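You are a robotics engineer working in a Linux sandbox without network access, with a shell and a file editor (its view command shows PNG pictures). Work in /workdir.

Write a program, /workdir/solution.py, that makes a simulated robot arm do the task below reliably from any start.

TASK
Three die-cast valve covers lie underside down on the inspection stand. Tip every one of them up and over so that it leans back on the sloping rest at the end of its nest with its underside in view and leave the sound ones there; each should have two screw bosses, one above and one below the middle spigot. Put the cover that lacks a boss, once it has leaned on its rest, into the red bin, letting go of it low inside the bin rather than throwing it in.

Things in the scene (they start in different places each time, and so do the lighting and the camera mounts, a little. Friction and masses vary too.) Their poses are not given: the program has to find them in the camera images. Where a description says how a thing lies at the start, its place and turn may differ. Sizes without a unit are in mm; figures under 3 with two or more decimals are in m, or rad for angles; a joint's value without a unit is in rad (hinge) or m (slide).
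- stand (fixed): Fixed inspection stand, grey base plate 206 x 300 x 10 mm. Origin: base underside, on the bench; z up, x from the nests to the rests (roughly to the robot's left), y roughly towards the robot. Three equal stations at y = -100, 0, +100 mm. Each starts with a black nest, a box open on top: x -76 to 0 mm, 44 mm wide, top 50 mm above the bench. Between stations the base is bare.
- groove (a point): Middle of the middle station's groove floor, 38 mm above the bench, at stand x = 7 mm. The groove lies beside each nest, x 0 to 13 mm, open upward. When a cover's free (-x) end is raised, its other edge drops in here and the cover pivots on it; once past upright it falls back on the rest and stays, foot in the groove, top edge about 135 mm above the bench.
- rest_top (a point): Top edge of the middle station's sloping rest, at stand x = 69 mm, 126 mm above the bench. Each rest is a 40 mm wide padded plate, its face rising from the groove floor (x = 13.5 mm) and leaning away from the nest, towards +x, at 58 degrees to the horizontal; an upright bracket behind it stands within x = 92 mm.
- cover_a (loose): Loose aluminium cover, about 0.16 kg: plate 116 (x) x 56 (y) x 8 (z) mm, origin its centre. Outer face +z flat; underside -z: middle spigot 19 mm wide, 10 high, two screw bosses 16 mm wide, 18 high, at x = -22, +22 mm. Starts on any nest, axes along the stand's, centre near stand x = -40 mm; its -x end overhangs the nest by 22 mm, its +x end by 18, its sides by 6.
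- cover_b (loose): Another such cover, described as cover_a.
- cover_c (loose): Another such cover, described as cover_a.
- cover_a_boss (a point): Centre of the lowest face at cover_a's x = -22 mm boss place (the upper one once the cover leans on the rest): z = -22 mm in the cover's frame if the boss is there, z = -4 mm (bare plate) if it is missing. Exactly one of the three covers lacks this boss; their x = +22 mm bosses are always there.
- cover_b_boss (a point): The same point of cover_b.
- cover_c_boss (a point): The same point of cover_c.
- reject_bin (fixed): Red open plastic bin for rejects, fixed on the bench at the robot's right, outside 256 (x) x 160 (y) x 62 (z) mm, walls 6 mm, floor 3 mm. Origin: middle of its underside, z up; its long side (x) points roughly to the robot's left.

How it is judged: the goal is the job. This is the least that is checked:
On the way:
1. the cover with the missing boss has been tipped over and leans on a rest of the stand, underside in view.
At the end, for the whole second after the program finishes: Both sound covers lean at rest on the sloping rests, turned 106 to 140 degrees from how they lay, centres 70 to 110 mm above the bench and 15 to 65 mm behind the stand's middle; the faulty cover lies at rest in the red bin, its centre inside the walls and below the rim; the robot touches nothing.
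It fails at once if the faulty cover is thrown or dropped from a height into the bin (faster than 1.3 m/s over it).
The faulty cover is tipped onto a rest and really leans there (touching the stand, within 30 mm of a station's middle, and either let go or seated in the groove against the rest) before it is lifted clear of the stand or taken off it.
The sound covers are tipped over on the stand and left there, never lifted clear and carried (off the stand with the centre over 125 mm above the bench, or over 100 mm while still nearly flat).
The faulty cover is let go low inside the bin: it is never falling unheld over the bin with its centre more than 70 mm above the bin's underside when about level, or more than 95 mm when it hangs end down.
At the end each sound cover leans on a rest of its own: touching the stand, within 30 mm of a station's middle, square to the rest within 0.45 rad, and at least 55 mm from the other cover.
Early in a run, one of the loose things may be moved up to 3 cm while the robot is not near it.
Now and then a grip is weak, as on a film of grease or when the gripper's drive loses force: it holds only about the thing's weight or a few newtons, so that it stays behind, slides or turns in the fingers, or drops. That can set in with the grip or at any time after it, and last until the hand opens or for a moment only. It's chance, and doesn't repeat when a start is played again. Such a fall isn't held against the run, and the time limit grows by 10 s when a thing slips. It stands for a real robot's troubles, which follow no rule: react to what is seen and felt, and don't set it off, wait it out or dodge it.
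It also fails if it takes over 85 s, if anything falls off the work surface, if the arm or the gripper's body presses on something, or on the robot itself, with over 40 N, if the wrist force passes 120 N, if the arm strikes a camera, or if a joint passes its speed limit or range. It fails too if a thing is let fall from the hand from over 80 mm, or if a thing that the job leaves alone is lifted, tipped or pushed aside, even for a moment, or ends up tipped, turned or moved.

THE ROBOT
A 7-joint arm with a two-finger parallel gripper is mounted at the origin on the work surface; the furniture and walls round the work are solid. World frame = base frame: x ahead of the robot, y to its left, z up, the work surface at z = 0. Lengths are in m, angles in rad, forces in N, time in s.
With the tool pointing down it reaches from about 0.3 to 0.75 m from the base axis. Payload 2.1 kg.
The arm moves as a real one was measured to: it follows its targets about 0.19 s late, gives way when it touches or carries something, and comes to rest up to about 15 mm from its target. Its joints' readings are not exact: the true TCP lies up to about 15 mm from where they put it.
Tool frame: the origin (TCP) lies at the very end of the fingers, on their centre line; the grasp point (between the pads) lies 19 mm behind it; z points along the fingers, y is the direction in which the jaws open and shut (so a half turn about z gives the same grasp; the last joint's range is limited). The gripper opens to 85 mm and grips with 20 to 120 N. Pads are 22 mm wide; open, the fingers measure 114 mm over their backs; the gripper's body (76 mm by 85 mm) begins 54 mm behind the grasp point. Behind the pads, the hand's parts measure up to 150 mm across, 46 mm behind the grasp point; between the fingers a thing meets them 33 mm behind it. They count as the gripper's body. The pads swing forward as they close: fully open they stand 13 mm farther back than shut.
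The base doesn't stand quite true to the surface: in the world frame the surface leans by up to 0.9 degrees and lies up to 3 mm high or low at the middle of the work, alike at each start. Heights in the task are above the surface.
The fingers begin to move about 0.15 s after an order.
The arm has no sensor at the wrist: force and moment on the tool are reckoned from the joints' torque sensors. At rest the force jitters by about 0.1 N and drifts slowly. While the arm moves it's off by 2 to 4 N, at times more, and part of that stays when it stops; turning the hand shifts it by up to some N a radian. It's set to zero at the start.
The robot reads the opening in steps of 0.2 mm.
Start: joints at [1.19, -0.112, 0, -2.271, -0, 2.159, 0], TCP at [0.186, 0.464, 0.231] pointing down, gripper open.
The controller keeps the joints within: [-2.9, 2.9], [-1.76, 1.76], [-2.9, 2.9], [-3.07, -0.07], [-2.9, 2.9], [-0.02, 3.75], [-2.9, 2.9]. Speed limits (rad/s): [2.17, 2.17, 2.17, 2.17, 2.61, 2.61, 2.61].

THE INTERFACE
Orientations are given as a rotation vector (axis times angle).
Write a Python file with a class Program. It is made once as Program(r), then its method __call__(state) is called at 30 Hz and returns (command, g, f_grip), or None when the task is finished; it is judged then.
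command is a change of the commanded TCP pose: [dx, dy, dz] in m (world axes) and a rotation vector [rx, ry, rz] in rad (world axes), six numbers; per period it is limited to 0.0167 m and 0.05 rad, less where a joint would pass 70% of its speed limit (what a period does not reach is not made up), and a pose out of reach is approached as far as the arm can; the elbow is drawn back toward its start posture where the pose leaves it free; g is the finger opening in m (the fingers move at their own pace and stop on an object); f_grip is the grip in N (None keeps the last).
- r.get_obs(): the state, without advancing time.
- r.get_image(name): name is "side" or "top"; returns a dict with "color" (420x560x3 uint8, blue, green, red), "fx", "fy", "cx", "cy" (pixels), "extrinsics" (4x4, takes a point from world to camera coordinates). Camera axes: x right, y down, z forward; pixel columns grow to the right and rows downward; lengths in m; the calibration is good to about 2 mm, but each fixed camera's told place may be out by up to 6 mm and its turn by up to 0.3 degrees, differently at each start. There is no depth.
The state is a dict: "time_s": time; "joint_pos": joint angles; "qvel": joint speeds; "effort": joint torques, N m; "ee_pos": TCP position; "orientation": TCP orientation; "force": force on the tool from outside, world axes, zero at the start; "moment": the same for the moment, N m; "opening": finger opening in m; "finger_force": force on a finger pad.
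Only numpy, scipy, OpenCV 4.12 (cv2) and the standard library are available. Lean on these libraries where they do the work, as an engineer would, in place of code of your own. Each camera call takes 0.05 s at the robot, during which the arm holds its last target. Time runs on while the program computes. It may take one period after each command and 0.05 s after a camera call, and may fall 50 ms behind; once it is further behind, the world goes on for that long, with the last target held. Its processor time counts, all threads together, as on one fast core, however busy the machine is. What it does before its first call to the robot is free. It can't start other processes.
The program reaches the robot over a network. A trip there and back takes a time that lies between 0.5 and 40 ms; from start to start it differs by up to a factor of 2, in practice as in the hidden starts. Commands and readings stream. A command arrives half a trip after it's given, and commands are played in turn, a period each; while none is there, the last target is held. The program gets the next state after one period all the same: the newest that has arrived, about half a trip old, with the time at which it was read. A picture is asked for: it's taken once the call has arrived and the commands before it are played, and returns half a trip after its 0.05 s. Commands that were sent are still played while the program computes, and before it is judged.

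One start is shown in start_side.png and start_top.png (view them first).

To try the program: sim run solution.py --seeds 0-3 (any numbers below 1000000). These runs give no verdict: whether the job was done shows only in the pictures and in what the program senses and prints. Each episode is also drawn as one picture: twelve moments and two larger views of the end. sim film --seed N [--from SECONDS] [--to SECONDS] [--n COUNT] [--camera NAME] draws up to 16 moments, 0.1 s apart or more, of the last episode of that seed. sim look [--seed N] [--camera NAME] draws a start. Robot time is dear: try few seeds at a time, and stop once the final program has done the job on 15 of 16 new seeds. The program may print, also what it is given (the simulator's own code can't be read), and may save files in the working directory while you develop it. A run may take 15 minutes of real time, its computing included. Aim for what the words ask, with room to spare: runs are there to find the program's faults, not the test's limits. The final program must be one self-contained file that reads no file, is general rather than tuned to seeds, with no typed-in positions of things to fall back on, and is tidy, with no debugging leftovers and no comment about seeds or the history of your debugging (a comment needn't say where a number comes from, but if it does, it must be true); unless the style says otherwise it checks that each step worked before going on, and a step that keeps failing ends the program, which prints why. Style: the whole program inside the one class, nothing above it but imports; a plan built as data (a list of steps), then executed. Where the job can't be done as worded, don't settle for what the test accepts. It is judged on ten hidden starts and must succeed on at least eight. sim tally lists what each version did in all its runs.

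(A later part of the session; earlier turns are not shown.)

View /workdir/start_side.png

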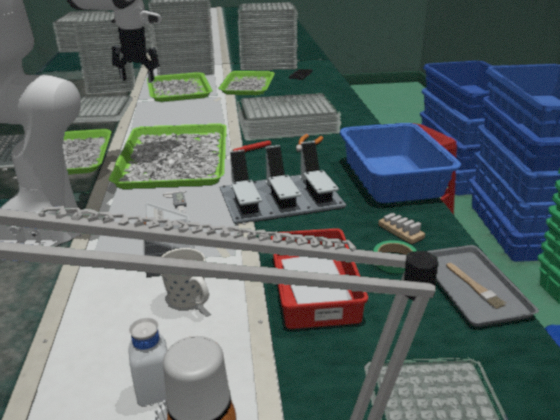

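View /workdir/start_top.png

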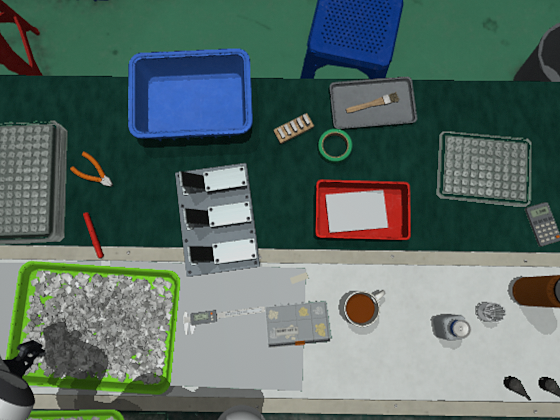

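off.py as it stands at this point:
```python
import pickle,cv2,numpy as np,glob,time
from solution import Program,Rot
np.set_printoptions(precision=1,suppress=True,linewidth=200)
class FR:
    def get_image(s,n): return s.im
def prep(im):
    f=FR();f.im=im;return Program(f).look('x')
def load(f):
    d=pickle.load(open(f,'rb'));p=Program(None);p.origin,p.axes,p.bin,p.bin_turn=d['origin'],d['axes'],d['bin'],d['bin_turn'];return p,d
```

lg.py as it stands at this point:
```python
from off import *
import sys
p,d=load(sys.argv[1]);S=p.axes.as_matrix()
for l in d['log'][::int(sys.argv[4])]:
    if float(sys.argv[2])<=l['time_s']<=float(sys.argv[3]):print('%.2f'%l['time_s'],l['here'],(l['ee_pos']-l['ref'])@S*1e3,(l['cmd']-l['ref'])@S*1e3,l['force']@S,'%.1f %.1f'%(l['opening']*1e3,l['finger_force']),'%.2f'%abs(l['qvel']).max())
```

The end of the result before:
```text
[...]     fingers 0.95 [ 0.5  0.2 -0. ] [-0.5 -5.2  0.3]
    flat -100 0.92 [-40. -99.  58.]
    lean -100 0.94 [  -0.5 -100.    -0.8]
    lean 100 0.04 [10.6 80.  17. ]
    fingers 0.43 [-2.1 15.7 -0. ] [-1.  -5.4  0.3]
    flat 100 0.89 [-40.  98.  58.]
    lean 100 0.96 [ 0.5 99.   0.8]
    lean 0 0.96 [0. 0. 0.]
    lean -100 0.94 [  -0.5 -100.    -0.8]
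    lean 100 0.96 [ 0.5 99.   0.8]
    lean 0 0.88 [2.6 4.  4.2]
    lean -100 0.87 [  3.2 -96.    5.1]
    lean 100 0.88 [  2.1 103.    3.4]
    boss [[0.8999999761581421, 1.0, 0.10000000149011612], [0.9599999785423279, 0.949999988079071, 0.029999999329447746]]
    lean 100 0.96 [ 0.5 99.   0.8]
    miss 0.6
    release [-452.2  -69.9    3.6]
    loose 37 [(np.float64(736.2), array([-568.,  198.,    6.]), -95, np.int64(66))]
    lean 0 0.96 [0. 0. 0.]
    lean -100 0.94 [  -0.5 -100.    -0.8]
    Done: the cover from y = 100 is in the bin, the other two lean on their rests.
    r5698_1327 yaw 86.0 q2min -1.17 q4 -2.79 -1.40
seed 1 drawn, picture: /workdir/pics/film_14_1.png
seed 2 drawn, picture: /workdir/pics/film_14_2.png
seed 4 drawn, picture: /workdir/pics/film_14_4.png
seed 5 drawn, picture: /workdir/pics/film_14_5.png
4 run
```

```bash
cd /workdir; python3 - <<'E'
from off import *
o=[]
for f in('d/r5566_1598.pkl','d/r5698_1327.pkl'):
  p,d=load(f)
  for m in (d['ims'][1],d['ims'][4]):
    im=m[1];u,v=p.pixels(im,(-100,-20,100)).astype(int);o.append(cv2.resize(im['color'][v-55:v+55,u-55:u+55],None,fx=4,fy=4,interpolation=cv2.INTER_CUBIC))
cv2.imwrite('z.png',cv2.hconcat(o))
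E
python3 lg.py d/r5698_1327.pkl 3 16 5;echo; python3 lg.py d/r5698_1327.pkl 30 47 8
```

View /workdir/z.png

View /workdir/pics/film_14_4.png

```text
3.13 [-234.5  129.8  259.9] [-33.3  56.3  46.6] [-3.2 -8.2 -5.3] [-5.   0.7  2.8] 30.0 0.0 1.08
3.30 [-204.2   98.8  224.8] [-18.8  54.7  36.2] [ -7.8 -10.7  -3.3] [-2.7 -0.8  0.9] 30.0 0.0 1.56
3.47 [-194.8   79.1  198. ] [-23.4  61.1  31.1] [ -5.  -17.4  -3. ] [-3.4 -0.2 -3.3] 30.0 0.0 1.49
3.63 [-195.1   50.9  194.1] [-35.6  55.2  45.9] [  2.4 -19.8 -11.9] [-3.8  0.8  0.3] 30.0 0.0 1.35
3.80 [-187.1   24.3  184.8] [-37.3  46.7  51.7] [  6.7 -20.9 -19. ] [-5.5 -0.4  1.8] 30.0 0.0 0.97
3.97 [-171.7    6.5  160. ] [-29.2  42.7  38.5] [  6.8 -23.9 -18.3] [-3.6  1.2  2.2] 30.0 0.0 0.86
4.13 [-157.1   -8.9  137.4] [-19.6  36.4  23.5] [  5.7 -26.2 -15.9] [-4.2 -0.6 -0.3] 30.0 0.0 0.64
4.30 [-147.8  -23.   126.7] [-12.6  26.6  16.3] [  5.3 -26.8 -16.2] [-4.4  0.5 -0.1] 30.0 0.0 0.37
4.47 [-143.8  -32.3  122.7] [-8.8 17.7 15.2] [  5.7 -27.  -17.5] [-2.8 -0.6  2.2] 30.0 0.0 0.19
4.63 [-144.   -35.5  118.7] [-9.  14.5 18.3] [  6.8 -27.6 -17.7] [-4.1 -1.6  2.7] 30.0 0.0 0.16
4.80 [-144.1  -36.2  112.4] [-9.1 13.8 12.4] [  9.6 -31.6 -21.5] [-4.2 -2.1  1.5] 30.0 0.0 0.14
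4.97 [-142.7  -38.   106.6] [-7.7 12.   6.6] [ 12.  -35.4 -22.8] [-3.5 -0.7  1.5] 30.0 0.0 0.14
5.13 [-140.1  -41.7  103.2] [-5.1  8.3  3.2] [ 13.  -37.3 -23. ] [-2.9 -0.8  1.6] 30.0 0.0 0.11
5.30 [-138.5  -44.9  101.5] [-3.5  5.1  1.5] [ 13.8 -38.2 -23. ] [-2.9 -1.1  1.6] 30.0 0.0 0.09
5.47 [-137.7  -46.8  101. ] [-2.7  3.2  1. ] [ 14.6 -38.9 -23.2] [-3.6 -1.5  1. ] 30.0 0.0 0.07
5.69 [-135.7  -43.2  100.4] [-3.6  0.4  0.7] [ 14.5 -38.9 -23.2] [-4.5 -2.1  0.6] 30.0 0.0 0.06
5.86 [-134.3  -43.9  100. ] [-26.6 -12.7   3. ] [ 14.3 -38.6 -23.1] [-5.2 -1.9  0.9] 30.0 0.0 0.06
6.03 [-122.2  -42.2   99.4] [-50.5 -29.5   6.4] [ 17.8 -34.8 -23.8] [-4.4 -2.4  0.9] 30.0 0.0 0.33
6.19 [-86.1 -28.2  95.5] [-38.7 -28.    5.2] [ 18.4 -32.  -24. ] [-4.6 -0.4  0.4] 30.0 0.0 0.58
6.36 [-46.8  -8.1  90.5] [-1.8 -9.1  3.5] [ 14.  -32.6 -23.4] [-2.1 -1.   0.6] 30.0 0.0 0.38
6.53 [-35.5   1.4  87.8] [9.5 0.4 5.8] [  9.6 -34.9 -23.4] [-1.  -1.2  0.5] 30.0 0.0 0.08
6.69 [-40.8   0.3  86.2] [ 4.2 -0.7  9.2] [ 10.1 -34.4 -23.4] [-3.2 -2.1  1.1] 30.0 0.0 0.06
6.86 [-46.1   0.3  81.9] [-1.1 -0.7  9.9] [ 12.  -34.2 -23.4] [-3.5 -1.7  0.5] 30.0 0.0 0.05
7.03 [-48.7   0.7  78.3] [-3.7 -0.3 11.3] [ 13.7 -34.2 -23.4] [-3.3 -1.  -0.1] 30.0 0.0 0.06
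7.19 [-47.8   1.3  73.9] [-2.8  0.3 11.9] [ 14.2 -34.5 -23.4] [-4.2 -0.9  0.1] 30.0 0.0 0.08
7.36 [-46.8   1.8  69.2] [-1.8  0.8 12.2] [ 14.3 -34.9 -23.4] [-4.3 -0.1 -0.2] 30.0 0.0 0.07
7.53 [-46.6   1.9  64.7] [-1.6  0.9 12.7] [ 14.7 -35.1 -23.4] [-6.   2.   7.7] 30.0 4.6 0.07
7.69 [-46.    1.1  64.6] [-0.5 -0.1 -9. ] [ 13.9 -34.6 -23.5] [-5.1  1.   3. ] 30.0 1.8 0.02
7.86 [-44.3   0.4  66.8] [  1.6  -0.5 -13.3] [ 13.3 -34.3 -21.7] [-4.6  0.3 -2.4] 30.0 0.0 0.08
8.03 [-42.4  -2.8  74.7] [28.9 -3.5 -6.7] [ 12.6 -32.9 -20.5] [-2.5 -0.3 -0.7] 30.0 0.0 0.09
8.19 [-54.5  -4.2  79.4] [59.2 -4.4 -4.2] [  9.4 -31.9 -21.8] [-0.6  0.1  1.2] 30.0 0.0 0.28
8.36 [-94.5  -2.1  79.8] [44.7 -2.1 -5.1] [  7.5 -32.6 -20.8] [-2.4 -2.   0.7] 30.0 0.0 0.49
8.53 [-142.3   -1.1   81.5] [-2.3 -1.1 -3.5] [ 13.9 -32.6 -19.7] [-5.2 -1.7  0.7] 30.0 0.0 0.35
8.69 [-154.4   -0.2   83.9] [-14.4  -0.2  -1.1] [ 22.  -32.8 -20. ] [-4.7 -1.4  0.4] 30.0 0.0 0.06
8.86 [-141.6   -0.2   85.9] [-1.6 -0.2  0.9] [ 19.4 -32.8 -20.8] [-4.4 -0.   1.1] 30.0 0.0 0.11
9.03 [-134.8    0.2   85.7] [5.2 0.2 0.7] [ 15.5 -33.  -21. ] [-4.2 -0.2  0.3] 30.0 0.0 0.00
9.19 [-136.6   -0.5   86.2] [ 3.4 -0.5  1.3] [ 14.7 -32.6 -21.5] [-3.8 -1.   0.9] 30.0 0.0 0.03
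9.43 [-139.2   -0.8   86.2] [-1.1 -0.8  4.9] [ 15.5 -32.3 -21.9] [-4.  -0.9  1.8] 30.0 0.0 0.02
9.59 [-138.5   -0.4   85.4] [-4.6 -0.4 12.3] [ 15.6 -32.3 -23.1] [-4.  -0.7  2.3] 30.0 0.0 0.04
9.76 [-137.1    1.7   80.9] [-9.1  1.7 19.4] [ 16.8 -33.3 -25.4] [-4.  -1.8  2.5] 30.0 0.0 0.09
9.93 [-131.5    5.    70.4] [-11.8   5.   21.4] [ 17.5 -35.6 -27.2] [-4.  -1.5  1.2] 30.0 0.0 0.19
10.09 [-122.8    2.9   56.7] [-11.5   2.9  19.8] [ 17.5 -35.7 -28.2] [-4.  -2.  -0.2] 30.0 0.0 0.24
10.26 [-112.7    1.6   42.6] [-8.6  1.6 15.9] [ 17.  -35.7 -28.5] [-3.9 -1.4 -0.3] 30.0 0.0 0.21
10.43 [-104.3    1.5   30.7] [-7.4  1.5  6.1] [ 16.4 -36.  -28.7] [-3.  -1.1 -0.1] 30.0 0.0 0.16
10.59 [-97.4   1.   24.4] [-3.4  1.  -0.3] [ 16.3 -36.2 -28. ] [-3.1 -1.2 -1. ] 30.0 0.0 0.08
10.76 [-92.6  -0.2  24.1] [ 1.4 -0.2 -0.6] [ 15.6 -35.8 -27.6] [-4.  -1.1  0.3] 30.0 0.1 0.04
10.93 [-91.9  -0.8  24.1] [ 2.1 -0.8 -2.6] [ 14.9 -35.4 -27.5] [-3.6 -0.5  0.8] 30.0 0.1 0.01
11.09 [-92.   -1.1  24.2] [ 2.2 -1.1 -8.8] [ 14.4 -35.  -26.7] [-3.6 -0.8  0.7] 30.0 0.1 0.01
11.26 [-91.9  -1.4  24.8] [  2.4  -1.4 -18.3] [ 13.7 -34.6 -23.6] [-3.8 -0.8 -0.4] 30.0 0.3 0.03
11.43 [-91.4  -5.2  32.4] [  1.5  -5.2 -24.1] [ 12.8 -32.3 -20.9] [-2.4 -1.  -1.6] 30.0 0.2 0.15
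11.59 [-91.4  -9.1  47.4] [ -2.8  -9.1 -24.7] [ 12.6 -28.7 -20. ] [-2.  -1.1 -1.3] 30.0 0.3 0.22
11.76 [-89.8  -7.   64.2] [ -9.   -7.  -24.5] [ 13.2 -27.5 -19.3] [-3.9  1.9 -1.2] 30.0 0.2 0.24
11.93 [-83.6  -5.   81.9] [-14.6  -5.  -22.6] [ 13.7 -26.9 -18.8] [-3.7  0.  -1.8] 30.0 0.2 0.24
12.09 [-72.5  -4.2  99.2] [-18.5  -4.2 -18.6] [ 13.9 -26.1 -18.6] [-4.  -1.  -1.1] 30.0 0.2 0.21
12.26 [-58.   -3.1 114.8] [-21.6  -3.1 -11.7] [ 14.1 -25.6 -18.9] [-4.2 -1.1 -0.2] 30.0 0.2 0.20
12.43 [-43.   -0.4 126.3] [-24.4  -0.4  -5. ] [ 15.5 -26.3 -19.7] [-4.8 -1.  -0.7] 30.0 0.2 0.16
12.59 [-26.3   2.1 132.3] [-23.8   2.1  -0.4] [ 16.9 -27.6 -20.3] [-5.2 -0.   1.7] 30.0 0.1 0.19
12.76 [ -7.3   5.7 134.1] [-18.3   5.7   2.2] [ 16.7 -30.2 -20.6] [-3.9  1.   0.6] 30.0 0.0 0.21
12.93 [ 10.4   5.4 136.1] [-10.5   5.4   6.1] [ 15.1 -31.4 -22.3] [-3.1 -0.7  0.9] 30.0 0.0 0.18
13.09 [ 21.1   4.7 134.1] [-5.8  4.7  5.7] [ 14.6 -32.4 -23.2] [-3.5 -0.4  0.3] 30.0 0.0 0.15
13.26 [ 26.5   4.5 130.1] [-2.4  4.5  2.3] [ 14.8 -33.5 -22.9] [-4.8 -0.6 -0.6] 30.0 0.0 0.10
13.43 [ 29.8   4.3 128.4] [0.9 4.3 0.6] [ 14.5 -34.5 -22.8] [-5.1 -1.  -1. ] 30.0 0.0 0.04
13.59 [ 30.2   3.6 128.4] [1.3 3.6 0.6] [ 14.1 -35.2 -22.9] [-4.8 -0.9 -1. ] 30.0 0.0 0.02
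13.76 [ 29.    2.4 128.5] [5.5 2.4 0.4] [ 14.4 -35.2 -23.1] [-5.  -1.  -1.4] 30.0 0.0 0.01
13.93 [ 27.8   1.5 128.3] [33.7  1.5 -1.6] [ 13.9 -35.  -23. ] [-3.8 -0.8 -0.8] 30.0 0.0 0.02
14.09 [ 14.4  -3.1 128.3] [61.7 -3.1 -4.1] [  8.5 -33.1 -22.3] [-1.9 -0.7  0.3] 30.0 0.0 0.29
14.26 [-28.2  -5.4 126.7] [52.4 -5.4 -7.7] [  7.9 -31.7 -20.3] [-1.7 -1.6 -1.2] 30.0 0.0 0.60
14.43 [-78.4  -4.1 129.1] [11.6 -4.1 -5.9] [ 13.2 -31.6 -19.7] [-5.  -0.4 -0.2] 30.0 0.0 0.50
14.59 [-101.2   -2.8  132.3] [-11.2  -2.8  -2.7] [ 18.7 -31.3 -19.7] [-4.1  0.8 -0.5] 30.0 0.0 0.08
14.82 [-91.6  -1.6 135. ] [4.  9.6 5.6] [ 15.5 -31.6 -20.7] [-3.6  0.8  1.8] 30.0 0.0 0.08
14.99 [-90.9  -3.9 134.2] [19.  35.9 19.1] [ 13.6 -33.6 -22. ] [-2.7  2.7  2.6] 30.0 0.0 0.19
15.16 [-106.4  -22.5  127.9] [20.1 50.5 29.4] [ 14.4 -37.4 -25.3] [-1.9  1.6 -0.1] 30.0 0.0 0.69
15.32 [-125.1  -55.8  116.8] [12.9 40.  29.7] [ 15.3 -38.6 -28.9] [-3.5 -0.4 -0.4] 30.0 0.0 0.96
15.49 [-136.   -86.4  100.2] [ 4.  13.6 15.2] [ 14.6 -38.3 -30.1] [-4.  -0.3  0.4] 30.0 0.0 0.74
15.66 [-136.9 -100.7   85.5] [ 3.1 -0.7  0.5] [ 12.7 -36.3 -27.5] [-4.  -1.5 -0.3] 30.0 0.0 0.29
15.82 [-137.8 -103.    79.6] [ 2.2 -3.  -5.4] [ 12.  -34.5 -23.8] [-3.1 -0.3  0.2] 30.0 0.0 0.07
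15.99 [-138.8 -103.5   81.2] [ 1.2 -3.5 -3.8] [ 12.  -33.2 -22.8] [-3.1  0.2  0.2] 30.0 0.0 0.06

30.43 [-128.9   -1.8  272.2] [ 0.4 -2.4  3. ] [ 13.9 -33.  -20.4] [-3.7 -1.6  0.5] 30.0 0.0 0.03
30.70 [-128.9   -0.8  270.3] [-16.  -15.   18.8] [ 15.  -32.2 -21.2] [-3.8 -1.8  1.1] 48.3 0.0 0.06
30.97 [-109.9   13.9  250. ] [-30.3 -27.8  34.4] [ 16.6 -30.3 -23.2] [-4.1 -2.3 -1.2] 79.9 0.0 0.54
31.23 [-72.8  43.5 208.4] [-32.8 -30.9  35.5] [ 16.7 -29.1 -22.8] [-5.2  0.1  1.3] 79.9 0.0 0.68
31.50 [-36.   79.8 165.5] [-30.  -19.2  28.8] [ 18.3 -30.  -23. ] [-4.5 -1.1 -0.6] 79.9 0.0 0.64
31.77 [ -2.7 103.1 133. ] [-16.3   4.1  16. ] [ 18.4 -32.6 -23.9] [-4.8  0.5 -0.2] 79.9 0.0 0.47
32.03 [ 16.7 104.9 115.2] [ 2.3  5.9 -0.9] [ 16.2 -35.8 -22.6] [-4.6 -0.7 -0.3] 79.9 0.0 0.15
32.30 [ 15.8 100.4 115.5] [ 1.3  1.4 -0.7] [ 15.1 -36.3 -21.9] [-4.8 -0.3  0.1] 79.9 0.0 0.04
32.57 [ 15.3  98.9 116. ] [-7.4 -0.1  8. ] [ 15.3 -35.7 -22.4] [-5.  -0.1  0.6] 79.9 0.0 0.04
32.83 [ 20.5  98.4 109. ] [-11.6  -0.6  10.5] [ 15.8 -35.3 -21.9] [-5.6 -1.1 -0.2] 79.9 0.0 0.20
33.10 [31.5 99.5 99.8] [-10.    0.5  10.7] [ 15.4 -35.7 -22.3] [-4. -2. -0.] 79.9 0.0 0.19
33.37 [ 40.3 100.6  89.7] [-10.7   1.6  10.1] [ 15.7 -36.6 -22. ] [-4.3 -2.  -0.4] 79.9 0.0 0.18
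33.63 [ 49.7 100.9  81. ] [-3.6  1.9  3.8] [ 15.6 -37.5 -22.1] [-4.8 -0.6 -1.1] 79.9 0.0 0.15
33.90 [52.6 99.6 78.9] [-0.7  0.6  1.6] [ 16.4 -37.7 -23.6] [-5.  -1.8 -0.5] 79.9 0.0 0.02
34.17 [52.4 99.3 78.2] [-1.   0.3  0.9] [ 16.9 -37.7 -23.8] [-4.2 -2.2  0.1] 57.7 1.6 0.07
34.43 [52.  98.4 78.6] [-1.4 -0.6  1.3] [ 17.6 -37.1 -24.5] [-6.  -0.1  2.9] 54.5 62.1 0.01
34.70 [52.  98.4 78.6] [-0.8 -0.4 -5.6] [ 18.1 -36.9 -25. ] [-6.4  0.1  2.8] 54.5 62.1 0.01
34.97 [53.4 97.6 80.6] [ 12.4  -0.8 -23.5] [ 17.5 -36.5 -19.7] [-4.7 -1.3 -3. ] 54.5 62.8 0.11
35.23 [ 46.7  92.1 104. ] [30.4 -6.4 -7.6] [ 10.  -32.6 -18.1] [-3.3 -0.8 -3.4] 54.5 62.8 0.49
35.50 [ 10.1  91.3 112.9] [ 3.1 -7.1  0.3] [ 13.5 -29.5 -20.3] [-3.6 -0.7 -0.5] 54.5 62.9 0.25
35.83 [  6.8  97.2 112. ] [ 5.  -0.9 -0.6] [ 13.5 -30.6 -19.6] [-3.5 -0.2 -1.4] 54.5 62.9 0.04
36.10 [  2.4  97.6 111.4] [29.3  1.1 -0.8] [ 10.9 -30.9 -19.3] [-1.5 -1.5 -1.2] 54.5 62.9 0.11
36.37 [-29.8  95.8 111.1] [48.3  2.2 -0.6] [  8.7 -31.  -19.1] [-2.2 -0.5 -0.7] 54.5 62.9 0.31
36.63 [-85.2  89.1 112.3] [55.7 22.4  0.7] [  7.7 -31.5 -19.8] [-2.7 -0.1 -2.9] 54.5 62.9 0.33
36.90 [-152.9   65.9  111.5] [59.7 30.6 -0.2] [  7.4 -34.5 -19.5] [-3.1  1.8 -1.7] 54.5 62.9 0.54
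37.17 [-227.8   33.6  113.6] [57.9 30.3  1.9] [  7.6 -35.4 -20.4] [-2.2 -0.8 -3.1] 54.5 62.9 0.64
37.43 [-300.4    3.4  119.3] [52.2 29.5  7.6] [  7.3 -37.1 -23.6] [-1.2  0.6 -0.2] 54.5 63.0 0.65
37.70 [-364.8  -25.2  118.2] [41.3 24.3  6.5] [  7.  -38.2 -24.3] [-1.7 -1.7 -2.5] 54.5 63.0 0.63
37.97 [-414.3  -49.1  115. ] [26.3 15.7  3.4] [  6.7 -38.3 -23.8] [-1.2 -1.1 -1.4] 54.5 63.0 0.50
38.23 [-444.9  -64.8  113.8] [7.7 5.1 2.1] [  7.  -37.7 -23.7] [-1.1  0.6 -1.1] 54.5 63.0 0.29
38.50 [-456.3  -70.   110.4] [-3.7  0.   0.6] [  9.9 -37.3 -23.1] [-2.5 -0.3 -2.4] 54.5 63.0 0.12
38.77 [-452.6  -72.6  107.6] [-0.  -2.6 12.4] [  9.  -35.6 -23.1] [-2.3 -0.3 -2.1] 54.5 63.0 0.13
39.03 [-454.5  -69.9   93.5] [-1.9  0.1 13. ] [ 10.1 -36.1 -23.1] [-1.7 -0.1 -1.9] 54.5 63.0 0.15
39.30 [-454.3  -67.4   78.1] [-1.7  2.5 12.3] [ 10.9 -37.8 -23.1] [-2.3 -1.1 -1.6] 54.5 63.0 0.13
39.57 [-453.1  -67.4   64.4] [-0.5  2.6 13.2] [ 10.8 -39.  -23.1] [-1.4 -0.4 -0.5] 54.5 63.0 0.12
39.83 [-453.6  -68.3   49.8] [-1.   1.7 13.3] [ 11.3 -39.4 -23.1] [-1.2 -0.5 -0.8] 54.5 63.0 0.12
40.10 [-452.4  -68.8   35.6] [ 0.2  1.2 13.8] [ 11.  -39.8 -23.1] [-2.2  0.  -0.8] 54.5 63.0 0.11
40.37 [-450.9  -68.9   22.1] [ 1.7  1.  14.9] [  9.9 -40.1 -23.1] [-2.2  0.2  1. ] 54.5 63.0 0.11
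40.63 [-451.1  -69.1    8.7] [ 1.5  0.9 16.2] [  9.3 -40.4 -23.1] [-1.6 -1.2 -0.3] 54.5 63.0 0.11
40.90 [-453.9  -71.5    4.3] [-1.8 -1.6  0.7] [ 10.7 -39.3 -23.4] [-0.6  2.   4.5] 54.5 63.3 0.02
41.17 [-454.1  -72.8    5.7] [-1.9 -2.9  2.1] [ 11.6 -37.7 -24.8] [-1.8 -0.1  2.2] 68.0 0.0 0.00
41.43 [-453.8  -72.8    5.5] [-1.6 -2.8 -1.4] [ 12.1 -36.9 -25.3] [-1.8  0.   2.6] 68.0 0.0 0.01
41.70 [-452.3  -75.4    9.6] [  0.4  -4.5 -34. ] [ 11.6 -35.3 -23.4] [-2.  -0.1  0.4] 68.0 0.0 0.14
41.97 [-453.2  -78.9   44.1] [  0.4  -6.9 -52.7] [ 11.5 -33.2 -17.9] [-0.9 -0.1 -0.6] 68.0 0.0 0.34
42.23 [-455.9  -79.3  105.2] [ -1.8  -6.6 -23.9] [ 12.5 -32.3 -20.6] [-1.4 -0.6  1. ] 68.0 0.0 0.28
42.50 [-455.5  -77.9  133.1] [-1.1 -4.2 -6.4] [ 12.5 -32.1 -22.9] [-2.4  0.6 -0.1] 68.0 0.0 0.04
42.77 [-455.6  -75.7  140.5] [ -0.2   1.9 -37.2] [ 12.6 -33.2 -19.3] [-1.4  0.4 -1.7] 68.0 0.0 0.26
43.03 [-455.7  -76.8  183.5] [-15.3 -45.3 -13.8] [ 12.4 -34.  -17.9] [-2.8 -1.3  0.3] 68.0 0.0 0.33
43.30 [-442.   -37.3  203.6] [-25.1 -78.6  -4.8] [ 15.9 -21.6 -22.5] [-2.4 -3.1 -0.2] 68.0 0.0 1.05
43.57 [-422.2   50.3  214.7] [-29.5 -65.9  -5.3] [ 19.2 -24.4 -22.7] [-0.9 -0.7 -0.1] 68.0 0.0 1.24
43.83 [-393.3  128.5  225.7] [-21.7 -53.1  -4.3] [ 18.5 -25.2 -23.2] [-3.3 -0.3  0.6] 68.0 0.0 1.00
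44.10 [-372.5  190.7  231. ] [-15.7 -36.5  -6.1] [ 19.  -24.8 -21.6] [-3.9 -1.9 -1.4] 68.0 0.0 0.84
44.37 [-356.9  232.8  237.2] [ -6.1 -13.   -2.8] [ 18.5 -25.3 -21.4] [-4.6 -0.5  1.2] 68.0 0.0 0.48
44.63 [-348.9  248.2  240.8] [1.8 2.1 0.8] [ 16.7 -27.  -22.2] [-4.1 -0.3  0.8] 68.0 0.0 0.20
```

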